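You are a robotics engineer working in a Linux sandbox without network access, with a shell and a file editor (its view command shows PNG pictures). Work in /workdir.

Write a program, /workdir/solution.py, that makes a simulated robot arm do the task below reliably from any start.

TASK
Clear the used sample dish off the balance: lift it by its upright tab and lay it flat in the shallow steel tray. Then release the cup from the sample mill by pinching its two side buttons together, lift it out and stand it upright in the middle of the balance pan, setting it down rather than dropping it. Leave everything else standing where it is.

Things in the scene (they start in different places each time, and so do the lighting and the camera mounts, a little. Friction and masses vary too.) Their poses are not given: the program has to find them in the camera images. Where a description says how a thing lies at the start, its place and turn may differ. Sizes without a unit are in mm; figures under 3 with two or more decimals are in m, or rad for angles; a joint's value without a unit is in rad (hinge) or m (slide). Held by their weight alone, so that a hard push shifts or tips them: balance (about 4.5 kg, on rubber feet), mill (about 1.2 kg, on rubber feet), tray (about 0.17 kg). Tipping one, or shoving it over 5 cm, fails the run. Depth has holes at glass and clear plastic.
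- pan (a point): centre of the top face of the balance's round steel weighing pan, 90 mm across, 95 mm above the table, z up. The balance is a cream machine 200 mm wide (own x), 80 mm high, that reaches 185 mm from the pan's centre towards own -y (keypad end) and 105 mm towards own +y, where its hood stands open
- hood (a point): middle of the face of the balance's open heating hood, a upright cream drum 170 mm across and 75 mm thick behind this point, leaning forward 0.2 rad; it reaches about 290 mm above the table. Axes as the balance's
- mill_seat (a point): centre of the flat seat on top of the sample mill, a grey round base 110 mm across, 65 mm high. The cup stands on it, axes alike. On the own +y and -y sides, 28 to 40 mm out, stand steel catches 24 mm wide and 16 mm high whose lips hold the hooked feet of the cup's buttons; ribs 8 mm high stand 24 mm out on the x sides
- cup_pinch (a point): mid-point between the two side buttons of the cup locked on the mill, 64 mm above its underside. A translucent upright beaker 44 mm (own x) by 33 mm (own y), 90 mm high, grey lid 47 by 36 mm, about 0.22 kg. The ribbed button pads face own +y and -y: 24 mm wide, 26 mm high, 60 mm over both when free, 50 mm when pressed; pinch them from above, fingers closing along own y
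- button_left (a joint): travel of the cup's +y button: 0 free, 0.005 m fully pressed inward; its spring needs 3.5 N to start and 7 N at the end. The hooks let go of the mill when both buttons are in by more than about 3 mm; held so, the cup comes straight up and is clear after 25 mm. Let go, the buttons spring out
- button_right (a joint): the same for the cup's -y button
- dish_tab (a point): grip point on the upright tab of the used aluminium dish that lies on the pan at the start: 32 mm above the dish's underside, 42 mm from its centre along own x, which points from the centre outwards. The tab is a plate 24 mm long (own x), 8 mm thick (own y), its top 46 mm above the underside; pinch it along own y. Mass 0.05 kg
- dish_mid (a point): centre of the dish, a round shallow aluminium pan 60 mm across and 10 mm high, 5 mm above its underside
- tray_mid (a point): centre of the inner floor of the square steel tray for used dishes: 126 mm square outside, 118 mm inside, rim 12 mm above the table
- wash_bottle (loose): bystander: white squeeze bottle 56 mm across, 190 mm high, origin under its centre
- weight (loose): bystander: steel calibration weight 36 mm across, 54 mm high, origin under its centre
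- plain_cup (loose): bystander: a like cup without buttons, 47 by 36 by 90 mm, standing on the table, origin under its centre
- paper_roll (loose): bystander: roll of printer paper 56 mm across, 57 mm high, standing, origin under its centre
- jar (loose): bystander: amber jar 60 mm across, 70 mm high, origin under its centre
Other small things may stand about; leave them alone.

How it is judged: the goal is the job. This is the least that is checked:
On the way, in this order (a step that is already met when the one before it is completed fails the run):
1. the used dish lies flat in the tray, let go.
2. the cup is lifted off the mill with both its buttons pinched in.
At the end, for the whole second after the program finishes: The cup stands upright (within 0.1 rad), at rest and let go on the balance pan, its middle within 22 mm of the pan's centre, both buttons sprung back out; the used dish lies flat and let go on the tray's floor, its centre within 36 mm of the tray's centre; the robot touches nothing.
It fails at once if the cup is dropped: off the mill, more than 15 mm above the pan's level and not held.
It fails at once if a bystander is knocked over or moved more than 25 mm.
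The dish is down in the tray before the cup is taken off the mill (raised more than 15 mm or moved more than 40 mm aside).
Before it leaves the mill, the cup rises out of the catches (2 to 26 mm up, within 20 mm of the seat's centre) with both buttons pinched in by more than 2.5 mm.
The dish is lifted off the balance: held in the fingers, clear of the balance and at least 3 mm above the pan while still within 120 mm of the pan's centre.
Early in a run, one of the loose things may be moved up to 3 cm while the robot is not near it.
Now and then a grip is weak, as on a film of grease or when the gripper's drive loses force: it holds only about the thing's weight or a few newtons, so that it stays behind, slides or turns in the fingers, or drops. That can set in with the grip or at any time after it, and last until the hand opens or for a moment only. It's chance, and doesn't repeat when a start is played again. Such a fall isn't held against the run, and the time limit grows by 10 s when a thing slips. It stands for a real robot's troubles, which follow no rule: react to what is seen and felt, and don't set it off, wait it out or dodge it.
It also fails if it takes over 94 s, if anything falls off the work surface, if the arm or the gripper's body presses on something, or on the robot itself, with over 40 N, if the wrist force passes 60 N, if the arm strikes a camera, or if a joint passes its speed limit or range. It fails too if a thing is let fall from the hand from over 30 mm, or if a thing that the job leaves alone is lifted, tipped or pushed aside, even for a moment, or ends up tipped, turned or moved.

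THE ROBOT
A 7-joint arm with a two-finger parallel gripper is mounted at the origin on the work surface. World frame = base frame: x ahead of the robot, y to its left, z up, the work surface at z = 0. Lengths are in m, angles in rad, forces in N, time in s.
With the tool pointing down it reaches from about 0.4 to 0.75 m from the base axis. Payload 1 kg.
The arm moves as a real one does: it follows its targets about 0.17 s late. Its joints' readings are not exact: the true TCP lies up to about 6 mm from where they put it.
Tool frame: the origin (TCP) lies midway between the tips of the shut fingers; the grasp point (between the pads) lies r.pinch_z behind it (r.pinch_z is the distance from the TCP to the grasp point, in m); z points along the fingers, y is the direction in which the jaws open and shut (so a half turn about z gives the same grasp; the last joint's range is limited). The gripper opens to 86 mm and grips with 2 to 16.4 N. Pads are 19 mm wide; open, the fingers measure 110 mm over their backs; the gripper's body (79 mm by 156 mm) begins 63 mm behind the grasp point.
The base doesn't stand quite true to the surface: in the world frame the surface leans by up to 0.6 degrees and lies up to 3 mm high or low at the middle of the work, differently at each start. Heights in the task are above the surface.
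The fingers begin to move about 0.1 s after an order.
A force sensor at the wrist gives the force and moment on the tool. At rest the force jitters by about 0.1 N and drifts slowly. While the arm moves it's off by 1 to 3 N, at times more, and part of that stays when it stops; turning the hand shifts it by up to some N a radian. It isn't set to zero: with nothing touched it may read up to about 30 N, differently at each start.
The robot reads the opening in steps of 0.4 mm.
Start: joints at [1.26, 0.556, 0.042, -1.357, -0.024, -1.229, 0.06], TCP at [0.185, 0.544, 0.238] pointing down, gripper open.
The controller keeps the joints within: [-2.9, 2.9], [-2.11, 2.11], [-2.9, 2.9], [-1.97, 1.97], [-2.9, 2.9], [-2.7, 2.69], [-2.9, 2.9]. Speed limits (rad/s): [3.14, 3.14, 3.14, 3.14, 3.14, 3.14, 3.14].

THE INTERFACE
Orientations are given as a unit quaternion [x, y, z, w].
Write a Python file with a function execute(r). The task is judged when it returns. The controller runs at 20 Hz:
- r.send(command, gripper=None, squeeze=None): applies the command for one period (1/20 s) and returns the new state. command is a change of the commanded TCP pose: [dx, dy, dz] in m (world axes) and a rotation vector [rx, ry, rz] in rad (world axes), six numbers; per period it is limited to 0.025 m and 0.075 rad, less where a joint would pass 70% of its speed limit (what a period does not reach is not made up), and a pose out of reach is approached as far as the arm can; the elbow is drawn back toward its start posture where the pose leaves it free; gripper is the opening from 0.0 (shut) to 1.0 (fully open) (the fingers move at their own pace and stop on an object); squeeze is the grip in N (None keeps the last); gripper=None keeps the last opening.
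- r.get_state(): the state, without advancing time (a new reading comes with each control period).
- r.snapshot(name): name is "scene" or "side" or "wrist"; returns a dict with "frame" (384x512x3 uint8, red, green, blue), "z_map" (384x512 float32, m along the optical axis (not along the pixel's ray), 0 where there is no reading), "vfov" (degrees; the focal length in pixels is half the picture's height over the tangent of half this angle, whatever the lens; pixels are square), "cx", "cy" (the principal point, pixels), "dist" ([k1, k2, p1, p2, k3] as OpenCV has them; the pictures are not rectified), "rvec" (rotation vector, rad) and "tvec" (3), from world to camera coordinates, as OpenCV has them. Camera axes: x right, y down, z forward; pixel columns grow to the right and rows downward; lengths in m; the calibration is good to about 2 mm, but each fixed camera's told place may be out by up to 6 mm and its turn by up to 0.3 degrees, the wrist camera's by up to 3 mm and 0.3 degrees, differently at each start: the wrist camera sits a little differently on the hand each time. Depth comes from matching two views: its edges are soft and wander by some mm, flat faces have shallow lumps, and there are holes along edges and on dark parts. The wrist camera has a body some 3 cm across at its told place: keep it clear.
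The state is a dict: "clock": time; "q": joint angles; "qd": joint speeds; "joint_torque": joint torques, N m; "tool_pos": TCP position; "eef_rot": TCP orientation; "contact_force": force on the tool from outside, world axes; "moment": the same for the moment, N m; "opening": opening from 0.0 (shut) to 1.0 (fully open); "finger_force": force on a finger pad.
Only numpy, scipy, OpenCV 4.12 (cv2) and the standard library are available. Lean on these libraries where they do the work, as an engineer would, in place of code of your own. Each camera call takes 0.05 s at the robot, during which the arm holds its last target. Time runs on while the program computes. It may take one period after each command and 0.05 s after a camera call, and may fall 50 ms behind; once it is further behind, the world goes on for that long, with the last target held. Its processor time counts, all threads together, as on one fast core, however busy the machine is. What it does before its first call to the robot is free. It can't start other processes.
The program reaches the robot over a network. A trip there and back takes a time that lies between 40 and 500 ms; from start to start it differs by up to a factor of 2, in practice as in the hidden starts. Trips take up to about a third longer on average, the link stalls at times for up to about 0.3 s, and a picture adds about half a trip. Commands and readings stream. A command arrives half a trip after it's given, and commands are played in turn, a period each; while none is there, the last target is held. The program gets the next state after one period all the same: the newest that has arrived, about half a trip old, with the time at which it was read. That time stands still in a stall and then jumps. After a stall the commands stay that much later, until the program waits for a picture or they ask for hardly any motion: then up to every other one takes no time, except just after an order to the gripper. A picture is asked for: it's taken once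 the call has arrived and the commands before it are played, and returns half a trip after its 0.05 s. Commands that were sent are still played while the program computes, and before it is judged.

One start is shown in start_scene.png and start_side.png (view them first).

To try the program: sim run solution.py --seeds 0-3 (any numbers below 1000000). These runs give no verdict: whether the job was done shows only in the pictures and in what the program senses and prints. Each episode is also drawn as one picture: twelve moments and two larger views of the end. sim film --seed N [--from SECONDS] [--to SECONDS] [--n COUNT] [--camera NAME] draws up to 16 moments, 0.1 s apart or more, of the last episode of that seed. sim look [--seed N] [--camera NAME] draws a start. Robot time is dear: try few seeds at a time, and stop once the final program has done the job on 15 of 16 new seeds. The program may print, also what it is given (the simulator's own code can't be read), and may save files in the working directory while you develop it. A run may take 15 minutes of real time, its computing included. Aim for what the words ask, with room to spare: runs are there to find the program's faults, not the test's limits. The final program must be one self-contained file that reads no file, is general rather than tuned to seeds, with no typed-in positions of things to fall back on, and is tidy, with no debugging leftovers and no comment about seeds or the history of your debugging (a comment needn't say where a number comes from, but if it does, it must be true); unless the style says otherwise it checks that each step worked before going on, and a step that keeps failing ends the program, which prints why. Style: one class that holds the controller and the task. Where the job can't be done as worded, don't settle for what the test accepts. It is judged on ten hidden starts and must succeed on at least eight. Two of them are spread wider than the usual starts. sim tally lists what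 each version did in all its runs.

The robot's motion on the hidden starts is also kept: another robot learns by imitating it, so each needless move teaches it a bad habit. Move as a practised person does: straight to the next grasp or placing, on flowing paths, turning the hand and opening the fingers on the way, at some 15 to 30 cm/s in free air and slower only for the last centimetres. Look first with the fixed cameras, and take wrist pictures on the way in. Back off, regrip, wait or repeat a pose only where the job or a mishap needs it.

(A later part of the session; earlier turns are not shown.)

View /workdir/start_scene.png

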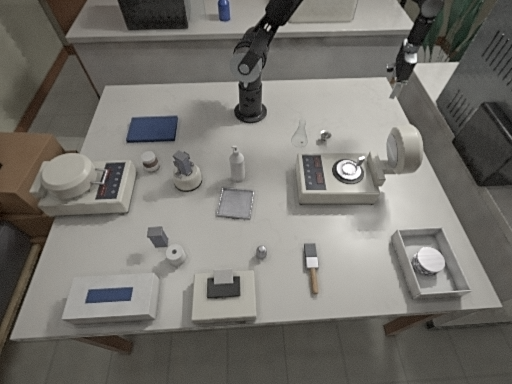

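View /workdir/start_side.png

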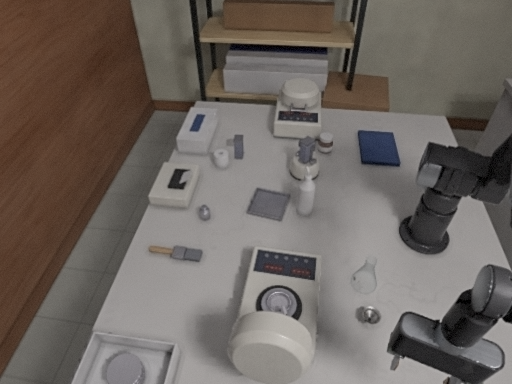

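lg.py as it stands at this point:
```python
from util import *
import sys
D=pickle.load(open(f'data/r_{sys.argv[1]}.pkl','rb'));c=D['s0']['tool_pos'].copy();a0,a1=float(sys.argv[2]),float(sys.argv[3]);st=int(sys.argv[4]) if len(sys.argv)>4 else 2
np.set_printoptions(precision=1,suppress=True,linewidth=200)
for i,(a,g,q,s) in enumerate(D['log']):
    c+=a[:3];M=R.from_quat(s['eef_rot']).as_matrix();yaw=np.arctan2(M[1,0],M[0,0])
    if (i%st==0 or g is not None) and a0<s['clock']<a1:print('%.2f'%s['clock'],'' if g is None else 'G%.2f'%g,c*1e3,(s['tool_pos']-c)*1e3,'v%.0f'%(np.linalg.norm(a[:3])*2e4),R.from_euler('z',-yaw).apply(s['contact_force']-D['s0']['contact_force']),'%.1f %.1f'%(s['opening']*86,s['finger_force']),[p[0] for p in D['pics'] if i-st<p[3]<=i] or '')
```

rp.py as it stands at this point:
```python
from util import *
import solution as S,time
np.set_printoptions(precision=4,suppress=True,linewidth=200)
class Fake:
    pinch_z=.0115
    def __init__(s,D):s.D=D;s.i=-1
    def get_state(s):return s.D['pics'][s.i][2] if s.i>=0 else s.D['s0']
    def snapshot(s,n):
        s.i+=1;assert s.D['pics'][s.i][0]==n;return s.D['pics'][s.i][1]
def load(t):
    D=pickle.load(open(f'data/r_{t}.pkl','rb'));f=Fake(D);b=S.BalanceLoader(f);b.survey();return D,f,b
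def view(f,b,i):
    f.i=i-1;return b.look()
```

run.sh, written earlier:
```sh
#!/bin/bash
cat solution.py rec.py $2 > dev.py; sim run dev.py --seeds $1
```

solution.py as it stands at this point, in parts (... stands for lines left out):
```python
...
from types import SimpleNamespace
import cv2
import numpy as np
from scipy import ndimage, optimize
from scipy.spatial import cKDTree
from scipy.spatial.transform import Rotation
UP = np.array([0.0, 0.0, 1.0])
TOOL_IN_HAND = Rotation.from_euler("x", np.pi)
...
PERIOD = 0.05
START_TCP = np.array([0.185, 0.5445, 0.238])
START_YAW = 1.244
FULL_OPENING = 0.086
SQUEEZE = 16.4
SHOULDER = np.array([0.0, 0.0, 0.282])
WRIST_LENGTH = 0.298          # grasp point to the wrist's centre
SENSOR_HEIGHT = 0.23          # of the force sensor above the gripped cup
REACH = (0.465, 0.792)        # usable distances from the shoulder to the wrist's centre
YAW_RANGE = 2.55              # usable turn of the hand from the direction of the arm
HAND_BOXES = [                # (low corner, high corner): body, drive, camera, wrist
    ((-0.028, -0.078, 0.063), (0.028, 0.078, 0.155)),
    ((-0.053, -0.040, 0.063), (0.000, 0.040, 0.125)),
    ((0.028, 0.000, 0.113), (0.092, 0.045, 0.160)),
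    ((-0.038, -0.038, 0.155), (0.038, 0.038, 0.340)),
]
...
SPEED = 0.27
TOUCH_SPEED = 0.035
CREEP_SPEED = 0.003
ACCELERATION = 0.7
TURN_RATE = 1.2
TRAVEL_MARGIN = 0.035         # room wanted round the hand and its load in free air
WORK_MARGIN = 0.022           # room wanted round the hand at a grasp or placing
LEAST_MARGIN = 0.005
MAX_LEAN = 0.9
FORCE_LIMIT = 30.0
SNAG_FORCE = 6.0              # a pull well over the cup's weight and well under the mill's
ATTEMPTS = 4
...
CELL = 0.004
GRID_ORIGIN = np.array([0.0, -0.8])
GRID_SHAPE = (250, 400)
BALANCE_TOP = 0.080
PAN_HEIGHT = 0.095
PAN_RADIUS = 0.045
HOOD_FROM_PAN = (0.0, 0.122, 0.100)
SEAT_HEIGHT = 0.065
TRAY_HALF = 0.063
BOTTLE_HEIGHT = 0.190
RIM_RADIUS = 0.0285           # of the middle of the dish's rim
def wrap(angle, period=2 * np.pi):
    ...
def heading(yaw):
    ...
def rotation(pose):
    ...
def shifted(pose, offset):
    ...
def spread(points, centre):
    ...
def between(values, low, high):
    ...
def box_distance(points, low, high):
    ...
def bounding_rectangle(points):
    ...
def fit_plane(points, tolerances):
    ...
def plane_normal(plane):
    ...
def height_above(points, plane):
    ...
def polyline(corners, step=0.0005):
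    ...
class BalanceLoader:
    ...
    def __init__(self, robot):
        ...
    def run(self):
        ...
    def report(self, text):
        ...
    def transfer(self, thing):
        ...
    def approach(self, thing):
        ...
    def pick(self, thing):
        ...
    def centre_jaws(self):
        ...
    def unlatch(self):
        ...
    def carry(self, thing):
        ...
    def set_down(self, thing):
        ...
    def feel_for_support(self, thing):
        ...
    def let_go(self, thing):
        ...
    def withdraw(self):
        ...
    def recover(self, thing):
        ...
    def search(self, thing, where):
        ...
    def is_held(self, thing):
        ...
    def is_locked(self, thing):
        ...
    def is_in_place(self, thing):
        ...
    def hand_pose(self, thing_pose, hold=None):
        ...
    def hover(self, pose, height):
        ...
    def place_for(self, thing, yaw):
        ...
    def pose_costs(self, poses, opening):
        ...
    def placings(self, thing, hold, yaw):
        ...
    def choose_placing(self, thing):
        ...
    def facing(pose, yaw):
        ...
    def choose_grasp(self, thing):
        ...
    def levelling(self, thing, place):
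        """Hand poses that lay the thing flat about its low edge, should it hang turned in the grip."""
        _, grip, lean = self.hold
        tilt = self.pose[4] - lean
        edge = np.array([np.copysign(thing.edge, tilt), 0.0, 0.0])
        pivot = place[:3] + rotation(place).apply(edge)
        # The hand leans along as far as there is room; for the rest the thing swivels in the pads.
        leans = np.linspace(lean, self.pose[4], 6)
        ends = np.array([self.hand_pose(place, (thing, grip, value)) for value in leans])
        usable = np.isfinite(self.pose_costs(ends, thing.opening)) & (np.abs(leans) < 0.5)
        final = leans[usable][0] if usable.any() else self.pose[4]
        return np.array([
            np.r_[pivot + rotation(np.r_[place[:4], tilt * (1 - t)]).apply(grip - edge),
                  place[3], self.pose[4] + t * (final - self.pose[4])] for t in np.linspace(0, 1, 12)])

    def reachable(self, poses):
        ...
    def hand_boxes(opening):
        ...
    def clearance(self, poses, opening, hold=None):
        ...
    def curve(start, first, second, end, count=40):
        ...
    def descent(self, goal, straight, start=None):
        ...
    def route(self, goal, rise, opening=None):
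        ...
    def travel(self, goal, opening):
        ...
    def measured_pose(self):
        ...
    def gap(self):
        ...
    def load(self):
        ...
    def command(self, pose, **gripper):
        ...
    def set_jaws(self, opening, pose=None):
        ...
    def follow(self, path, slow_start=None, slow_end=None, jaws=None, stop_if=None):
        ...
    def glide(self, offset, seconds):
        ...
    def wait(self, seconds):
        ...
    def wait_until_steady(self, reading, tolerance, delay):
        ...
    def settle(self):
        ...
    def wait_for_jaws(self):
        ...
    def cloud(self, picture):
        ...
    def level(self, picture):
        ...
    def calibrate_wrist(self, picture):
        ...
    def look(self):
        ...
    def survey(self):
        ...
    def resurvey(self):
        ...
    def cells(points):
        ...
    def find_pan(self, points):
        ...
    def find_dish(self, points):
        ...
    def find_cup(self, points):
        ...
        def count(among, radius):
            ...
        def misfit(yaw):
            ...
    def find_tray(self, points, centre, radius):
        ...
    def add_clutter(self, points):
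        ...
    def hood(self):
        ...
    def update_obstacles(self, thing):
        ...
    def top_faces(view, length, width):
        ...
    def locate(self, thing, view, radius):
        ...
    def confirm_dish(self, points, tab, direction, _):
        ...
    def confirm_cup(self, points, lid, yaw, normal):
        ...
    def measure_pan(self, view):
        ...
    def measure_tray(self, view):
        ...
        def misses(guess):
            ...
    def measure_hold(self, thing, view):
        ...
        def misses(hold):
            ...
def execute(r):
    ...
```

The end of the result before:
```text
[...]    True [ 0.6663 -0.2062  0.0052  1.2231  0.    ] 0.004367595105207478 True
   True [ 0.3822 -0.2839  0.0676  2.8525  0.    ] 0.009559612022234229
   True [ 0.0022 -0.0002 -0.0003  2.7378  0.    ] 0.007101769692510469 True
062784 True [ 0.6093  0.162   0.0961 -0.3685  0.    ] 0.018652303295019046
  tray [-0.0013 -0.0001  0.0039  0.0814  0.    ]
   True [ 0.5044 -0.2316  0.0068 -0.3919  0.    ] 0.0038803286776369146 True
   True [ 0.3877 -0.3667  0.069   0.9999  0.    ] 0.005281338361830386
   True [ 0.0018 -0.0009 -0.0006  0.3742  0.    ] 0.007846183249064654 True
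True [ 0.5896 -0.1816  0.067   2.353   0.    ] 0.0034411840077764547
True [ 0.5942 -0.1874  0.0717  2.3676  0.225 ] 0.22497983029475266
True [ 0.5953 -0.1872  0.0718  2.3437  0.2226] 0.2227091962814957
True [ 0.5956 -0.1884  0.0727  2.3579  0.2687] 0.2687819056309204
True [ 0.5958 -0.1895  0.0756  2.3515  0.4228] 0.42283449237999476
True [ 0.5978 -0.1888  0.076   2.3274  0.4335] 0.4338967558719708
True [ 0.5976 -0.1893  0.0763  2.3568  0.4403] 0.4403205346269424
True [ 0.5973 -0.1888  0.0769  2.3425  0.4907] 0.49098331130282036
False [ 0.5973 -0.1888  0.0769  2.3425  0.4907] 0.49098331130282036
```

```bash
cd /workdir; rm data/r_*; ./run.sh 2,4-8 | grep -v drawn; python3 lift.py
```

```text
seed 2: ran (23.76 s, 0.5 s of it while the program computed)
  peaks (forces smoothed over 0.04 s; joint_speed as a share of its limit): {'wrist_N': 3.57, 'joint_speed': 0.33}
  printed:
     10.9 s  the dish is in its place
     20.5 s  the cup is in its place
     22.0 s  done
    TAG 004668
seed 4: ran (26.57 s, 0.66 s of it while the program computed)
  peaks (forces smoothed over 0.04 s; joint_speed as a share of its limit): {'wrist_N': 5.31, 'joint_speed': 0.44}
  printed:
     12.5 s  the dish is in its place
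     23.0 s  the cup is in its place
     24.5 s  done
    TAG 141278
seed 5: ran (23.65 s, 0.58 s of it while the program computed)
  peaks (forces smoothed over 0.04 s; joint_speed as a share of its limit): {'wrist_N': 5.82, 'joint_speed': 0.26}
  printed:
     10.3 s  the dish is in its place
     20.4 s  the cup is in its place
     21.8 s  done
    TAG 027799
seed 6: ran (24.64 s, 0.45 s of it while the program computed)
  peaks (forces smoothed over 0.04 s; joint_speed as a share of its limit): {'wrist_N': 6.21, 'joint_speed': 0.2}
  printed:
     11.0 s  the dish is in its place
     21.3 s  the cup is in its place
     22.8 s  done
    TAG 063154
seed 7: ran (24.97 s, 0.43 s of it while the program computed)
  peaks (forces smoothed over 0.04 s; joint_speed as a share of its limit): {'wrist_N': 15.35, 'joint_speed': 0.25}
  printed:
      9.6 s  the dish has shifted in the grip, turning by 0.15 rad
     11.7 s  the dish is in its place
     21.6 s  the cup is in its place
     23.1 s  done
    TAG 033666
seed 8: ran (25.07 s, 0.34 s of it while the program computed)
  peaks (forces smoothed over 0.04 s; joint_speed as a share of its limit): {'wrist_N': 3.13, 'joint_speed': 0.27}
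  printed:
     10.7 s  the dish is in its place
     21.8 s  the cup is in its place
     23.3 s  done
    TAG 002366
6 run
[0.18507217893299946, 0.544490727816562, 0.23834010331264477] [1.2437234574008098, -0.00010223719430912936, -0.00044414325585284686]
002366 r0.48 err [-0.1 -0.  -0.3] y.rad 0.3 rad [ 0.6  0.3 -0.3 -0.6 -1.6 -1.1] tan [ 0.1  0.   0.  -0.1 -0.1 -0.1] y [ 0.1  0.1 -0.1 -0.1 -0.4] Fz -3.2
      end [-0.1 -0.3 -0.6]
004668 r0.63 err [ 0.3  0.3 -0.2] y.rad -0.8 rad [-0.9 -1.1 -1.4 -1.8 -2.5 -1.4] tan [-0.4 -0.5 -0.4 -0.5 -0.5 -0.4] y [0.9 1.1 1.4 1.7 2.3] Fz -3.0
      end [-0.4  1.2 -0.8]
027799 r0.60 err [ 0.3 -0.1 -0. ] y.rad -0.6 rad [-0.9 -0.8 -1.  -1.2 -1.3 -0.8] tan [ 0.2  0.2  0.1 -0.  -0.   0. ] y [0.4 0.4 0.6 0.7 0.8] Fz -2.9
      end [-0.2  0.2 -0.7]
033666 r0.67 err [-0.4  0.2 -0.2] y.rad 0.8 rad [ 0.4  0.1  0.5 -0.  -0.2 -0.5] tan [-0.3 -0.3 -0.3 -0.3 -0.3 -0.2] y [ 0.5  0.3  0.5  0.2 -0. ] Fz -3.0
      end [-0.4  0.8 -0.6]
063154 r0.52 err [-1.2 -0.1 -0.9] y.rad 0.0 rad [1.  0.9 1.2 1.2 1.2 1.1] tan [-0.  -0.  -0.1 -0.1 -0.   0. ] y [0.  0.  0.1 0.1 0.1] Fz -2.9
      end [-0.2  0.3 -0.7]
141278 r0.62 err [ 0.2 -0.1 -0.1] y.rad -0.5 rad [-0.8 -0.7 -1.  -1.2 -1.7 -1.7] tan [0.2 0.2 0.1 0.  0.  0. ] y [0.2 0.2 0.4 0.5 0.8] Fz -3.2
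      end [-0.5  1.1 -0.7]
```

```bash
cd /workdir; python3 lg.py 033666 4.5 12 2;echo;  python3 lg.py 004668 14.3 21 2
```

```text
4.57  [496.  302.6 111.4] [ 3.5  4.  20.4] v6 [-0.1 -0.4  1.3] 40.1 0.0 
4.69  [496.  302.6 111.4] [ 3.3  3.8 14.8] v0 [ 0.4 -0.5  1. ] 40.1 0.0 
4.78 G0.00 [496.  302.6 111.4] [ 3.   3.8 12.1] v0 [-0.  -0.5  0.9] 40.1 0.0 
5.23  [496.  302.6 111.4] [2.6 3.7 8.1] v0 [ 0.3 -0.1  0.9] 7.9 16.4 ['scene']
5.34  [496.  302.6 111.4] [2.5 3.6 7.9] v0 [ 0.5 -0.7  1.6] 7.9 16.4 
5.54  [496.  302.6 112. ] [1.9 3.6 7.6] v12 [-0.  -0.5  0.2] 7.9 16.4 
5.63  [496.  302.6 114.9] [2.1 3.7 5.2] v35 [ 0.1 -0.5  0. ] 7.9 16.4 
5.73  [496.  302.6 118.4] [2.4 3.6 2.3] v35 [ 0.3 -0.5  0.5] 7.9 16.4 
5.83  [496.  302.6 122.1] [2.7 3.9 0. ] v37 [ 0.1 -0.9  0.2] 7.9 16.4 
5.93  [496.8 302.4 126.3] [ 2.1  4.1 -1.3] v46 [ 0.2 -0.9 -0.3] 7.9 16.4 
6.01  [501.5 301.  130.7] [-3.1  5.3 -3.3] v76 [ 0.3 -0.3  0.5] 7.9 16.4 
6.14  [509.4 298.4 136.8] [-12.2   7.3  -5. ] v113 [-0.2 -0.7  0.1] 7.9 16.4 
6.24  [520.6 292.8 145.6] [-22.   12.3 -10.2] v168 [-0.7 -0.6  0.1] 7.9 16.4 
6.31  [535.4 281.8 158. ] [-33.   22.9 -18.9] v240 [-0.3 -0.7  0.2] 7.9 16.4 
6.44  [550.5 264.6 171.3] [-36.6  36.6 -21. ] v269 [-0.2  0.3  0.1] 7.9 16.4 
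6.53  [562.6 243.7 183.1] [-37.8  52.1 -21.8] v269 [-0.6 -0.7  0.5] 7.9 16.4 
6.64  [571.9 220.4 193. ] [-31.9  62.9 -18.9] v269 [0.9 0.9 1.4] 7.9 16.4 
6.74  [578.6 195.7 201.3] [-24.5  70.  -15.1] v270 [-0.1 -2.   0.6] 7.9 16.4 
6.83  [583.2 170.  208.1] [-18.2  76.5 -11.6] v270 [ 0.9 -0.8 -0.1] 7.9 16.4 
6.94  [586.  143.7 213.6] [-10.9  77.7  -7.6] v270 [ 0.4 -1.2  1. ] 7.9 16.4 
7.03  [587.2 117.1 217.9] [-6.4 81.5 -6.9] v270 [-1.4 -0.4  0.8] 7.9 16.4 
7.14  [587.1  90.3 221.2] [-1.6 80.4 -5. ] v270 [-0.  -1.   0.3] 7.9 16.4 
7.23  [585.8  63.5 223.6] [ 2.6 83.2 -1.9] v270 [-0.2 -1.1  1.6] 7.9 16.4 
7.34  [583.4  36.6 225. ] [ 6.6 81.4  1.6] v270 [0.4 0.2 0.4] 7.9 16.4 
7.43  [579.9   9.9 225.6] [11.4 83.7  5.1] v270 [ 0.5 -1.3  0.1] 7.9 16.4 
7.53  [575.4 -16.7 225.4] [16.2 83.8  9. ] v270 [-0.1 -0.3  0.9] 7.9 16.4 
7.63  [570.1 -43.2 224.3] [19.1 84.2 11.4] v270 [ 0.3  0.9 -0.2] 7.9 16.4 
7.74  [563.8 -69.3 222.4] [21.8 82.3 13.9] v270 [ 0.6  0.5 -0.8] 7.9 16.4 
7.84  [556.6 -95.2 219.7] [24.9 82.6 16.4] v270 [ 1.2  0.  -0.6] 7.9 16.4 
7.94  [ 548.5 -120.7  216.1] [27.8 82.  18.8] v270 [0.1 0.1 0.2] 7.9 16.4 
8.03  [ 539.4 -145.7  211.5] [30.9 82.5 21.7] v270 [ 0.6 -1.   0.6] 7.9 16.4 
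8.13  [ 529.3 -170.1  205.9] [33.1 81.1 24.8] v270 [-1.1 -0.   1.2] 7.9 16.4 
8.24  [ 518.2 -193.7  199.1] [35.7 77.1 27.6] v270 [ 0.9 -0.5  0.1] 7.9 16.4 
8.33  [ 505.9 -216.4  191.2] [39.9 76.7 32.1] v270 [ 0.2  0.5 -1. ] 7.9 16.4 
8.43  [ 492.4 -237.8  181.8] [43.6 73.6 36.9] v270 [-0.5 -0.4 -0. ] 7.9 16.4 
8.53  [ 477.6 -257.5  171. ] [47.6 69.5 42.6] v270 [-0.5 -0.5  0.4] 7.9 16.4 
8.63  [ 461.5 -275.1  158.4] [51.9 64.1 48.6] v269 [1.1 0.3 1. ] 7.9 16.4 
8.73  [ 444.1 -289.8  144.1] [56.1 57.3 53.4] v269 [ 1.1 -1.1  0.5] 7.9 4.8 
8.83  [ 425.6 -301.   128.1] [59.9 48.7 58.3] v269 [0.7 0.  0.6] 7.9 16.4 
8.93  [ 406.7 -307.9  110.7] [63.  37.8 63. ] v263 [ 0.6 -0.6  0.6] 7.9 16.4 
9.04  [ 390.3 -310.5   95. ] [61.  24.3 63. ] v215 [ 0.7 -0.2  0.5] 7.9 16.4 
9.13  [ 378.7 -310.2   83.5] [56.  13.7 59.6] v145 [ 1.7 -0.2 -0.4] 7.9 16.4 
9.23  [ 372.2 -309.5   76.9] [44.4  5.8 49.6] v76 [ 0.2 -0.3 -1.2] 7.9 16.4 
9.34  [ 370.2 -309.2   74.9] [29.7  2.5 35.8] v16 [ 0.9 -0.7 -0.4] 7.9 16.4 
9.69  [ 370.1 -309.2   74.4] [ 6.5  3.4 13.2] v8 [ 0.2 -0.5  0.4] 7.9 16.4 ['wrist']
9.78  [ 370.5 -309.7   70.2] [ 5.   4.2 16.1] v58 [ 0.3 -0.6  0.1] 7.9 16.4 
9.87  [ 372.6 -311.9   59.7] [ 1.8  6.4 25.8] v128 [ 0.3 -0.2  0.3] 7.9 16.4 
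9.97  [ 375.  -314.4   43.1] [-0.9  8.6 40.8] v177 [ 0.4 -0.2  0.6] 7.9 16.4 
10.07  [ 375.2 -314.6   27.9] [-1.2  7.3 51. ] v132 [-0.2 -0.5  0.4] 7.9 16.4 
10.18  [ 374.5 -314.    21.7] [-1.4  4.2 45. ] v43 [-0.4 -1.   0.5] 7.9 16.4 
10.28  [ 373.9 -313.3   19.4] [ 0.7  1.8 31.7] v22 [-0.4 -0.3  0. ] 7.9 16.4 
10.38  [ 373.5 -312.9   17.9] [ 3.4  0.8 21.5] v15 [ 0.3 -1.1 -0. ] 7.9 16.4 
10.48  [ 373.2 -312.7   16.7] [ 2.4  0.5 14. ] v12 [ 1.  -1.1  0.9] 7.9 16.4 
10.58  [ 372.9 -312.4   15.6] [1.  1.9 9.9] v12 [-1.  -0.7  5.1] 7.9 16.4 
10.67  [ 372.7 -312.2   14.5] [1.2 1.6 9.6] v12 [-0.9 -0.5  5.9] 7.9 16.4 
10.78  [ 372.5 -312.    13.8] [1.  1.7 9.4] v5 [-0.9 -0.7  9.5] 7.9 16.4 
10.88 G0.47 [ 372.5 -312.    13.8] [0.9 1.9 9.1] v0 [-1.7 -0.1 12.8] 7.9 16.4 
10.98  [ 372.5 -312.    13.8] [0.7 2.1 8.8] v0 [-1.8  0.5 14.6] 7.9 16.4 
11.06  [ 372.5 -312.    13.8] [0.6 2.2 8.6] v0 [-2.2  0.5 15.3] 7.9 16.4 
11.18  [ 372.5 -312.    13.8] [0.1 3.4 5.2] v0 [-1.1 -0.7  0.4] 20.6 0.0 
11.29  [ 372.5 -312.    13.8] [1.6 2.7 6.3] v0 [ 1.  -0.7  0.6] 36.8 0.0 
11.86  [ 372.5 -312.    15.6] [2.7 3.9 7.9] v25 [ 0.6 -0.4  0.8] 40.1 0.0 ['wrist']
11.93  [ 372.5 -312.    20.6] [2.7 3.9 2.9] v56 [ 0.7 -0.4  0.7] 40.1 0.0 

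14.33  [627.8 -85.1 117.3] [ 1.5  0.4 -4.7] v20 [-0.5 -0.1  0.1] 81.9 0.0 
14.44  [627.8 -85.1 117.3] [ 1.4 -0.4 -5. ] v0 [ 0.  -0.3  0.3] 81.9 0.0 
14.55 G0.00 [627.8 -85.1 117.3] [ 0.2 -0.2 -5.1] v0 [-0.3 -0.6 -0.3] 81.9 0.0 
14.64  [627.8 -85.1 117.3] [-0.  -0.3 -4. ] v0 [-0.8 -0.4  0.1] 81.9 0.0 
14.75  [627.8 -85.1 117.3] [ 0.5 -0.5 -1.8] v0 [-0.  -0.4  0. ] 79.0 0.0 
14.83  [627.8 -85.1 117.3] [ 0.9 -0.5 -0.9] v0 [-0.3 -0.7 -0.2] 66.4 0.0 
14.95  [627.8 -85.1 117.3] [ 2.  0. -0.] v0 [ 0.2 -0.4 -1.1] 49.1 16.3 
15.05  [627.8 -85.1 117.3] [ 1.2 -0.2 -0.2] v0 [-0.3 -0.4 -2. ] 49.1 16.3 
15.14  [627.8 -85.1 119.1] [ 0.9 -0.4 -2.1] v18 [-0.4 -0.5 -2. ] 49.1 16.3 
15.23  [627.8 -85.1 120.9] [ 0.7 -0.4 -3.9] v18 [-0.3 -0.7 -2.4] 49.1 16.3 
15.32  [627.8 -85.1 122.7] [ 0.8 -0.3 -5.1] v18 [-0.6 -0.5 -2.3] 49.1 16.3 
15.44  [627.8 -85.1 124.5] [ 0.4 -0.3 -5.1] v18 [-0.3 -0.3 -2.2] 49.1 16.3 
15.54  [627.8 -85.1 125.3] [-0.1 -0.3 -4.4] v0 [-0.5 -0.7 -2.5] 49.1 16.3 
15.65  [627.8 -85.1 125.3] [-0.7 -0.2 -2.9] v0 [-0.4 -0.3 -2.5] 49.1 16.3 
15.74  [627.8 -85.1 126.8] [-0.9 -0.2 -3.3] v21 [-0.3 -0.4 -2.3] 49.1 16.3 
15.83  [627.8 -85.1 130.1] [-0.5 -0.2 -5.9] v35 [-0.5 -0.5 -2.5] 49.1 16.3 
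15.95  [627.8 -85.1 133.6] [ 0.1 -0.3 -8. ] v35 [-0.1 -0.2 -2.6] 49.1 16.3 
16.05  [627.8 -85.1 137.5] [ 0.4 -0.3 -9.3] v41 [-0.3 -0.6 -2.5] 49.1 16.3 
16.15  [627.8 -85.1 142.9] [  0.9  -0.4 -11.1] v59 [-0.2 -0.9 -2.9] 49.1 16.3 
16.24  [627.7 -84.5 150.9] [  1.1  -1.  -15.7] v87 [ 0.3 -0.3 -2.7] 49.1 16.3 
16.34  [626.5 -78.7 160.7] [  2.1  -6.8 -21.1] v127 [ 0.1 -0.3 -2.3] 49.1 16.3 
16.43  [623.6 -64.  169.9] [  4.9 -21.4 -25.3] v196 [-0.1 -0.2 -3. ] 49.1 16.3 
16.53  [619.2 -41.1 177.7] [  8.9 -43.3 -24.1] v259 [ 0.4 -0.8 -2.8] 49.1 16.3 
16.65  [614.1 -15.2 183.3] [ 11.9 -62.6 -18.3] v270 [ 1.5 -1.8 -2.9] 49.1 16.3 
16.74  [608.9  11.  187.1] [ 18.1 -70.7 -12.1] v270 [ 1.1 -1.2 -1.2] 49.1 16.3 
16.79  [603.8  37.3 189.9] [ 21.4 -84.2 -10.6] v270 [ 0.2 -1.3 -2.2] 49.1 16.3 
16.94  [598.6  63.8 191.7] [ 19.3 -71.8  -4.3] v270 [ 0.4 -1.  -1.7] 49.1 16.3 
17.03  [593.4  90.3 192.8] [ 20.7 -74.6  -2. ] v270 [-0.9  1.2 -2.4] 49.1 16.3 
17.14  [588.2 116.7 193.2] [ 20.8 -88.6  -1.8] v270 [ 0.8 -1.7 -2.9] 49.1 16.3 
17.19  [583.  143.1 192.7] [  23.4 -107.2   -1.3] v268 [ 2.1 -2.8 -2.8] 49.1 16.3 
17.34  [578.4 167.  191.5] [ 20.9 -90.4   2.6] v231 [-2.1  0.7 -2.5] 49.1 16.3 
17.45  [574.9 184.6 189.5] [ 18.8 -82.3   5.6] v162 [ 0.3 -0.2 -3.8] 49.1 16.3 
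17.54  [572.9 195.  186.9] [ 15.9 -68.3   8.2] v91 [-0.7  0.3 -2.1] 49.1 16.3 
17.64  [572.2 198.4 184.9] [ 10.8 -46.9  10.1] v26 [-0.4 -1.3 -1.9] 49.1 16.3 
18.03  [572.2 198.6 184.2] [ 0.8 -3.4  2.3] v7 [ 0.1 -0.5 -2.1] 49.1 16.3 ['wrist']
18.14  [572.5 200.8 180.8] [ 0.7 -5.   4.6] v55 [-0.2 -0.3 -2.5] 49.1 16.3 
18.25  [573.6 207.5 173.9] [  0.  -11.   11.1] v106 [-0.3 -0.3 -1.8] 49.1 16.3 
18.35  [574.1 210.9 165.3] [  0.1 -12.9  17.7] v87 [ 0.6 -0.4 -1.9] 49.1 16.3 
18.45  [574.1 211.  158.4] [ 0.8 -7.5 19.1] v61 [-0.5  0.1 -2. ] 49.1 16.3 
18.54  [574.1 211.  153.8] [ 1.  -1.6 16.6] v42 [-1.3 -0.3 -3.5] 49.1 16.3 
18.64  [574.2 210.9 150.5] [ 3.5  1.1 14.2] v29 [-0.4  0.4 -2.1] 49.1 16.3 
18.74  [574.3 210.6 149.2] [2.7 1.2 9.6] v8 [-0.6  0.3 -2.6] 49.1 16.3 
18.84  [574.4 210.4 149.2] [1.4 1.6 4.5] v0 [-0.4  0.1 -2.9] 49.1 16.3 
18.95  [574.4 210.4 148.9] [1.4 1.  2.5] v3 [-0.4 -0.2 -2.6] 49.1 16.3 
18.97  [574.4 210.4 148.6] [1.4 1.1 2.6] v3 [-0.5 -0.2 -2.7] 49.1 16.3 
19.14  [574.4 210.4 148.3] [ 1.5 -0.3  1.8] v3 [-0.  -0.6 -2.5] 49.1 16.3 
19.25  [574.4 210.4 148. ] [1.2 0.2 1.6] v3 [-0.4 -0.6 -2.4] 49.1 16.3 
19.34  [574.4 210.4 147.7] [1.2 0.2 1.7] v3 [-0.3 -0.4 -2.4] 49.1 16.3 
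19.44  [574.4 210.4 147.4] [ 1.3 -0.4  1.7] v3 [-0.1 -0.3 -2.7] 49.1 16.3 
19.55  [574.4 210.4 147.1] [ 1.3 -0.5  1.8] v3 [-0.3 -0.5 -1.9] 49.1 16.3 
19.65 G0.95 [574.4 210.4 146.9] [ 1.3 -0.5  1.9] v0 [-0.6 -0.7 -0.9] 49.1 16.3 
19.74  [574.4 210.4 146.9] [ 1.3 -0.4  1.8] v0 [-0.8 -1.2  0.4] 49.1 16.3 
19.85  [574.4 210.4 146.9] [ 1.3 -0.4  1.8] v0 [-0.9 -1.5  2.1] 49.1 16.3 
19.95  [574.4 210.4 146.9] [ 1.3 -0.3  1.8] v0 [-1.  -1.8  2. ] 49.4 12.8 
20.04  [574.4 210.4 146.9] [1.6 0.  1.4] v0 [-1.1 -1.4  2.1] 60.6 1.5 
20.15  [574.4 210.4 146.9] [ 1.5 -0.7 -0.3] v0 [ 0.2 -1.  -0.5] 77.6 0.0 
20.58  [574.4 210.4 147.3] [ 1.4 -0.3 -0.7] v8 [-0.1 -0.5 -0.4] 81.9 0.0 ['wrist']
20.68  [574.4 210.4 149.8] [ 1.2 -0.4 -3.2] v31 [-0.3 -0.4 -0.2] 81.9 0.0 
20.77  [574.4 210.4 153.6] [ 0.8 -0.4 -7. ] v39 [-0.4 -0.5 -0.1] 81.9 0.0 
20.88  [574.4 210.4 158.7] [ -0.2  -1.1 -12.1] v56 [-0.  -0.7  0. ] 81.9 0.0 
20.99  [574.4 210.4 166.3] [ -2.1  -1.5 -19.5] v84 [-0.2 -0.6 -0.6] 81.9 0.0
```

```bash
cd /workdir; python3 - <<'E'
s=open('solution.py').read()
a="        pivot = place[:3] + rotation(place).apply(edge)\n"
assert a in s
s=s.replace(a,"        pivot = place[:3] + rotation(place).apply(edge) + min(0.02 * abs(tilt), 0.003) * UP\n")
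open('solution.py','w').write(s)
E
cat > inj.tpl <<'E'
_PLAN=%s
_carry=BalanceLoader.carry; _cmd=BalanceLoader.command
_st=dict(done=set(),on=None)
def carry(s,thing):
    if thing.name in _PLAN and thing.name not in _st['done']:
        _st['done'].add(thing.name); mode,lo,hi=_PLAN[thing.name]
        u=(abs(s.unloaded['contact_force'][1])*1000)%%1
        _st['on']=[mode,lo+(hi-lo)*u,s.pose.copy(),thing,0]
    return _carry(s,thing)
def command(s,pose,**g):
    on=_st['on']
    if on and 'gripper' in g: _st['on']=on=None
    if on and (on[4] or np.linalg.norm((pose-on[2])[:3])>on[1]):
        if not on[4]: print('INJECT',on[0],on[3].name,round(s.state['clock'],1),pose[:3].round(3))
        on[4]+=1
        if on[0]=='drop': g=dict(gripper=(on[3].width+.016)/.086) if on[4]<5 else dict(gripper=0.)
        if on[0]=='weak': g=dict(squeeze=2.)
        if on[0]=='blip': g=dict(gripper=(on[3].width+.001)/.086,squeeze=2.) if on[4]<3 else dict(gripper=0.,squeeze=16.4)
    _cmd(s,pose,**g)
BalanceLoader.carry=carry; BalanceLoader.command=command
E
inj(){ python3 -c "import sys;print(open('inj.tpl').read()%sys.argv[1])" "$1" > inj.py; }; declare -f inj > inj.sh
inj "dict(dish=('drop',.02,.45))"; ./run.sh 11-14 inj.py | grep -v peaks; inj "dict(cup=('drop',.02,.35))"; ./run.sh 15-18 inj.py | grep -v peaks
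```

```text
seed 11: ran (33.91 s, 0.77 s of it while the program computed)
  printed:
    INJECT drop dish 7.0 [ 0.543 -0.011  0.184]
      7.7 s  the dish slipped out of the grip
     14.0 s  the dish has shifted in the grip, turning by 0.38 rad
     17.8 s  the dish is in its place
     30.4 s  the cup is in its place
     32.0 s  done
    TAG 094111
seed 12: ran (34.46 s, 0.78 s of it while the program computed)
  printed:
    INJECT drop dish 7.2 [0.354 0.034 0.308]
      8.0 s  the dish slipped out of the grip
     19.5 s  the dish is in its place
     30.7 s  the cup is in its place
     32.4 s  done
    TAG 048879
seed 13: ran (17.5 s, 0.83 s of it while the program computed)
  printed:
    INJECT drop dish 6.8 [0.566 0.133 0.256]
      7.7 s  the dish slipped out of the grip
     15.7 s  stopped: the dish is not to be found lying so that it can be gripped
    TAG 029954
seed 14: ran (18.43 s, 0.53 s of it while the program computed)
  printed:
    INJECT drop dish 7.6 [ 0.612 -0.026  0.174]
      8.3 s  the dish slipped out of the grip
     16.4 s  stopped: the dish is not to be found lying so that it can be gripped
    TAG 077730
seed 11 drawn, picture: /workdir/pics/film_37_11.png
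seed 12 drawn, picture: /workdir/pics/film_37_12.png
seed 13 drawn, picture: /workdir/pics/film_37_13.png
seed 14 drawn, picture: /workdir/pics/film_37_14.png
4 run
seed 15: ran (28.14 s, 0.65 s of it while the program computed)
  printed:
     11.1 s  the dish is in its place
    INJECT drop cup 17.0 [ 0.439 -0.248  0.187]
     17.7 s  the cup slipped out of the grip
     26.3 s  stopped: the cup is not to be found lying so that it can be gripped
    TAG 027768
seed 16: ran (30.92 s, 0.62 s of it while the program computed)
  printed:
     11.8 s  the dish is in its place
    INJECT drop cup 18.7 [0.555 0.036 0.208]
     19.4 s  the cup slipped out of the grip
     28.9 s  stopped: the cup is not to be found lying so that it can be gripped
    TAG 068884
seed 17: ran (29.0 s, 0.58 s of it while the program computed)
  printed:
     11.4 s  the dish is in its place
    INJECT drop cup 17.5 [ 0.386 -0.365  0.18 ]
     18.2 s  the cup slipped out of the grip
     27.1 s  stopped: the cup is not to be found lying so that it can be gripped
    TAG 157903
seed 18: ran (27.7 s, 0.47 s of it while the program computed)
  printed:
     10.6 s  the dish is in its place
    INJECT drop cup 17.0 [ 0.475 -0.219  0.214]
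     17.7 s  the cup slipped out of the grip
     25.9 s  stopped: the cup is not to be found lying so that it can be gripped
    TAG 067137
seed 15 drawn, picture: /workdir/pics/film_41_15.png
seed 16 drawn, picture: /workdir/pics/film_41_16.png
seed 17 drawn, picture: /workdir/pics/film_41_17.png
seed 18 drawn, picture: /workdir/pics/film_41_18.png
4 run
```

```bash
cd /workdir; cat > t6.py <<'E'
from rp import *
import sys
rows=[]
for t in sys.argv[1:]:
    D=pickle.load(open(f'data/r_{t}.pkl','rb'));P=D['pics'];W=[i for i,p in enumerate(P) if p[0]=='wrist']
    k=W[2] if len(W)<9 else W[5]
    print(t,W,k)
    rows.append(np.hstack([P[i][1]['frame'][...,::-1] for i in (k,k+1,k+2,-2)]))
cv2.imwrite('m.png',np.vstack(rows))
E
python3 t6.py 029954 077730 027768 068884 157903 067137
```

View /workdir/m.png

```text
029954 [2, 3, 5, 6, 7, 8, 9, 10] 5
077730 [2, 3, 5, 6, 7, 8, 9, 10] 5
027768 [2, 3, 5, 6, 7, 8, 9, 10, 11, 12, 13] 8
068884 [2, 3, 5, 6, 7, 8, 9, 10, 11, 12, 13] 8
157903 [2, 3, 5, 6, 7, 8, 9, 10, 11, 12, 13] 8
067137 [2, 3, 5, 6, 7, 8, 9, 10, 11, 12, 13] 8
```

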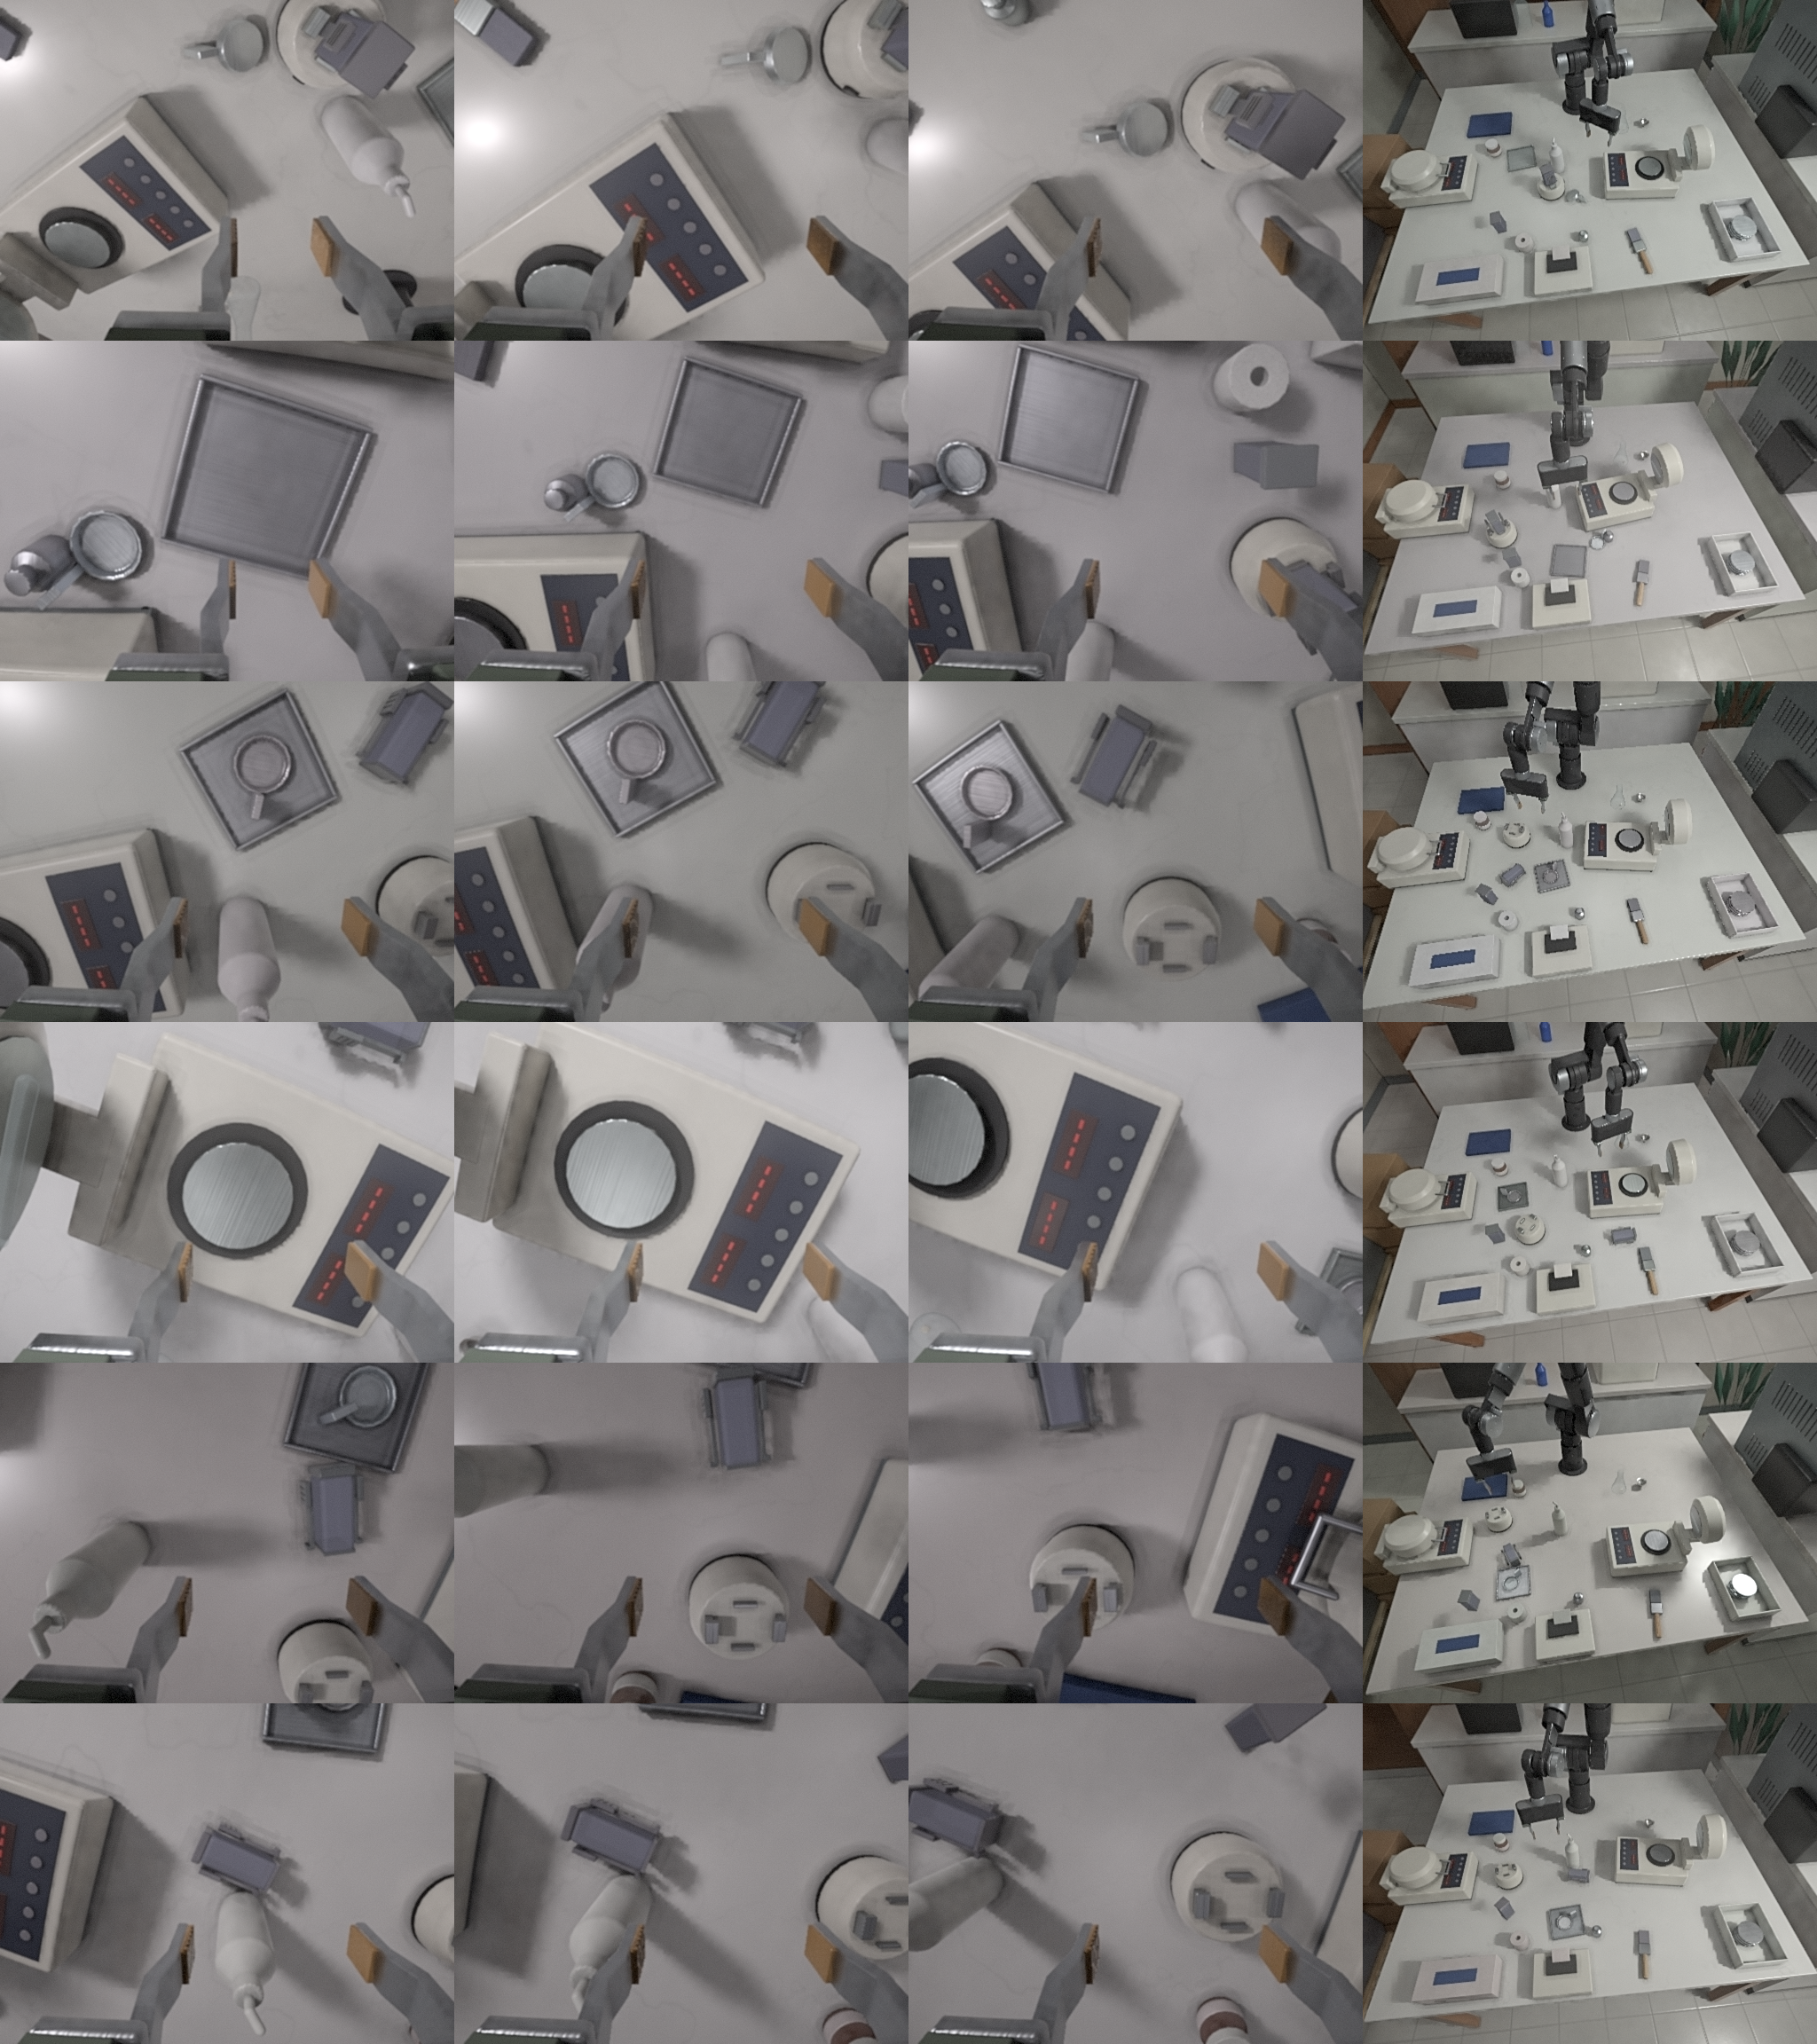

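```bash
cd /workdir; cat > t7.py <<'E'
from rp import *
ims=[]
for t,i in(('027768',10),('157903',8),('067137',8),('067137',9)):
    D,f,b=load(t);v=view(f,b,i);d=D['pics'][i][1]
    holes=cv2.morphologyEx(np.uint8(d['z_map']==0),cv2.MORPH_OPEN,np.ones((7,7)));n,L,st,ce=cv2.connectedComponentsWithStats(holes);k=st[1:,4].argmax()+1;print(st[1:])
    near=v.points[(cv2.dilate(np.uint8(L==k),np.ones((15,15)))>0)&v.seen];c=np.median(near,0)
    ims.append(np.vstack(top(d,x0=c[0]-.1,x1=c[0]+.1,y0=c[1]-.1,y1=c[1]+.1,res=.0004,zmax=.06,rad=2))[:990,:495])
cv2.imwrite('m.png',np.hstack(ims))
E
python3 t7.py
```

View /workdir/m.png

```text
[[ 195   41   70   96 3624]]
[[ 351  128   48   85 3717]]
[[ 227  146   83   63 3114]]
[[ 482   40   30   47 1024]
 [ 133  119   92   68 3783]
 [ 424  359   49   25  823]]
```

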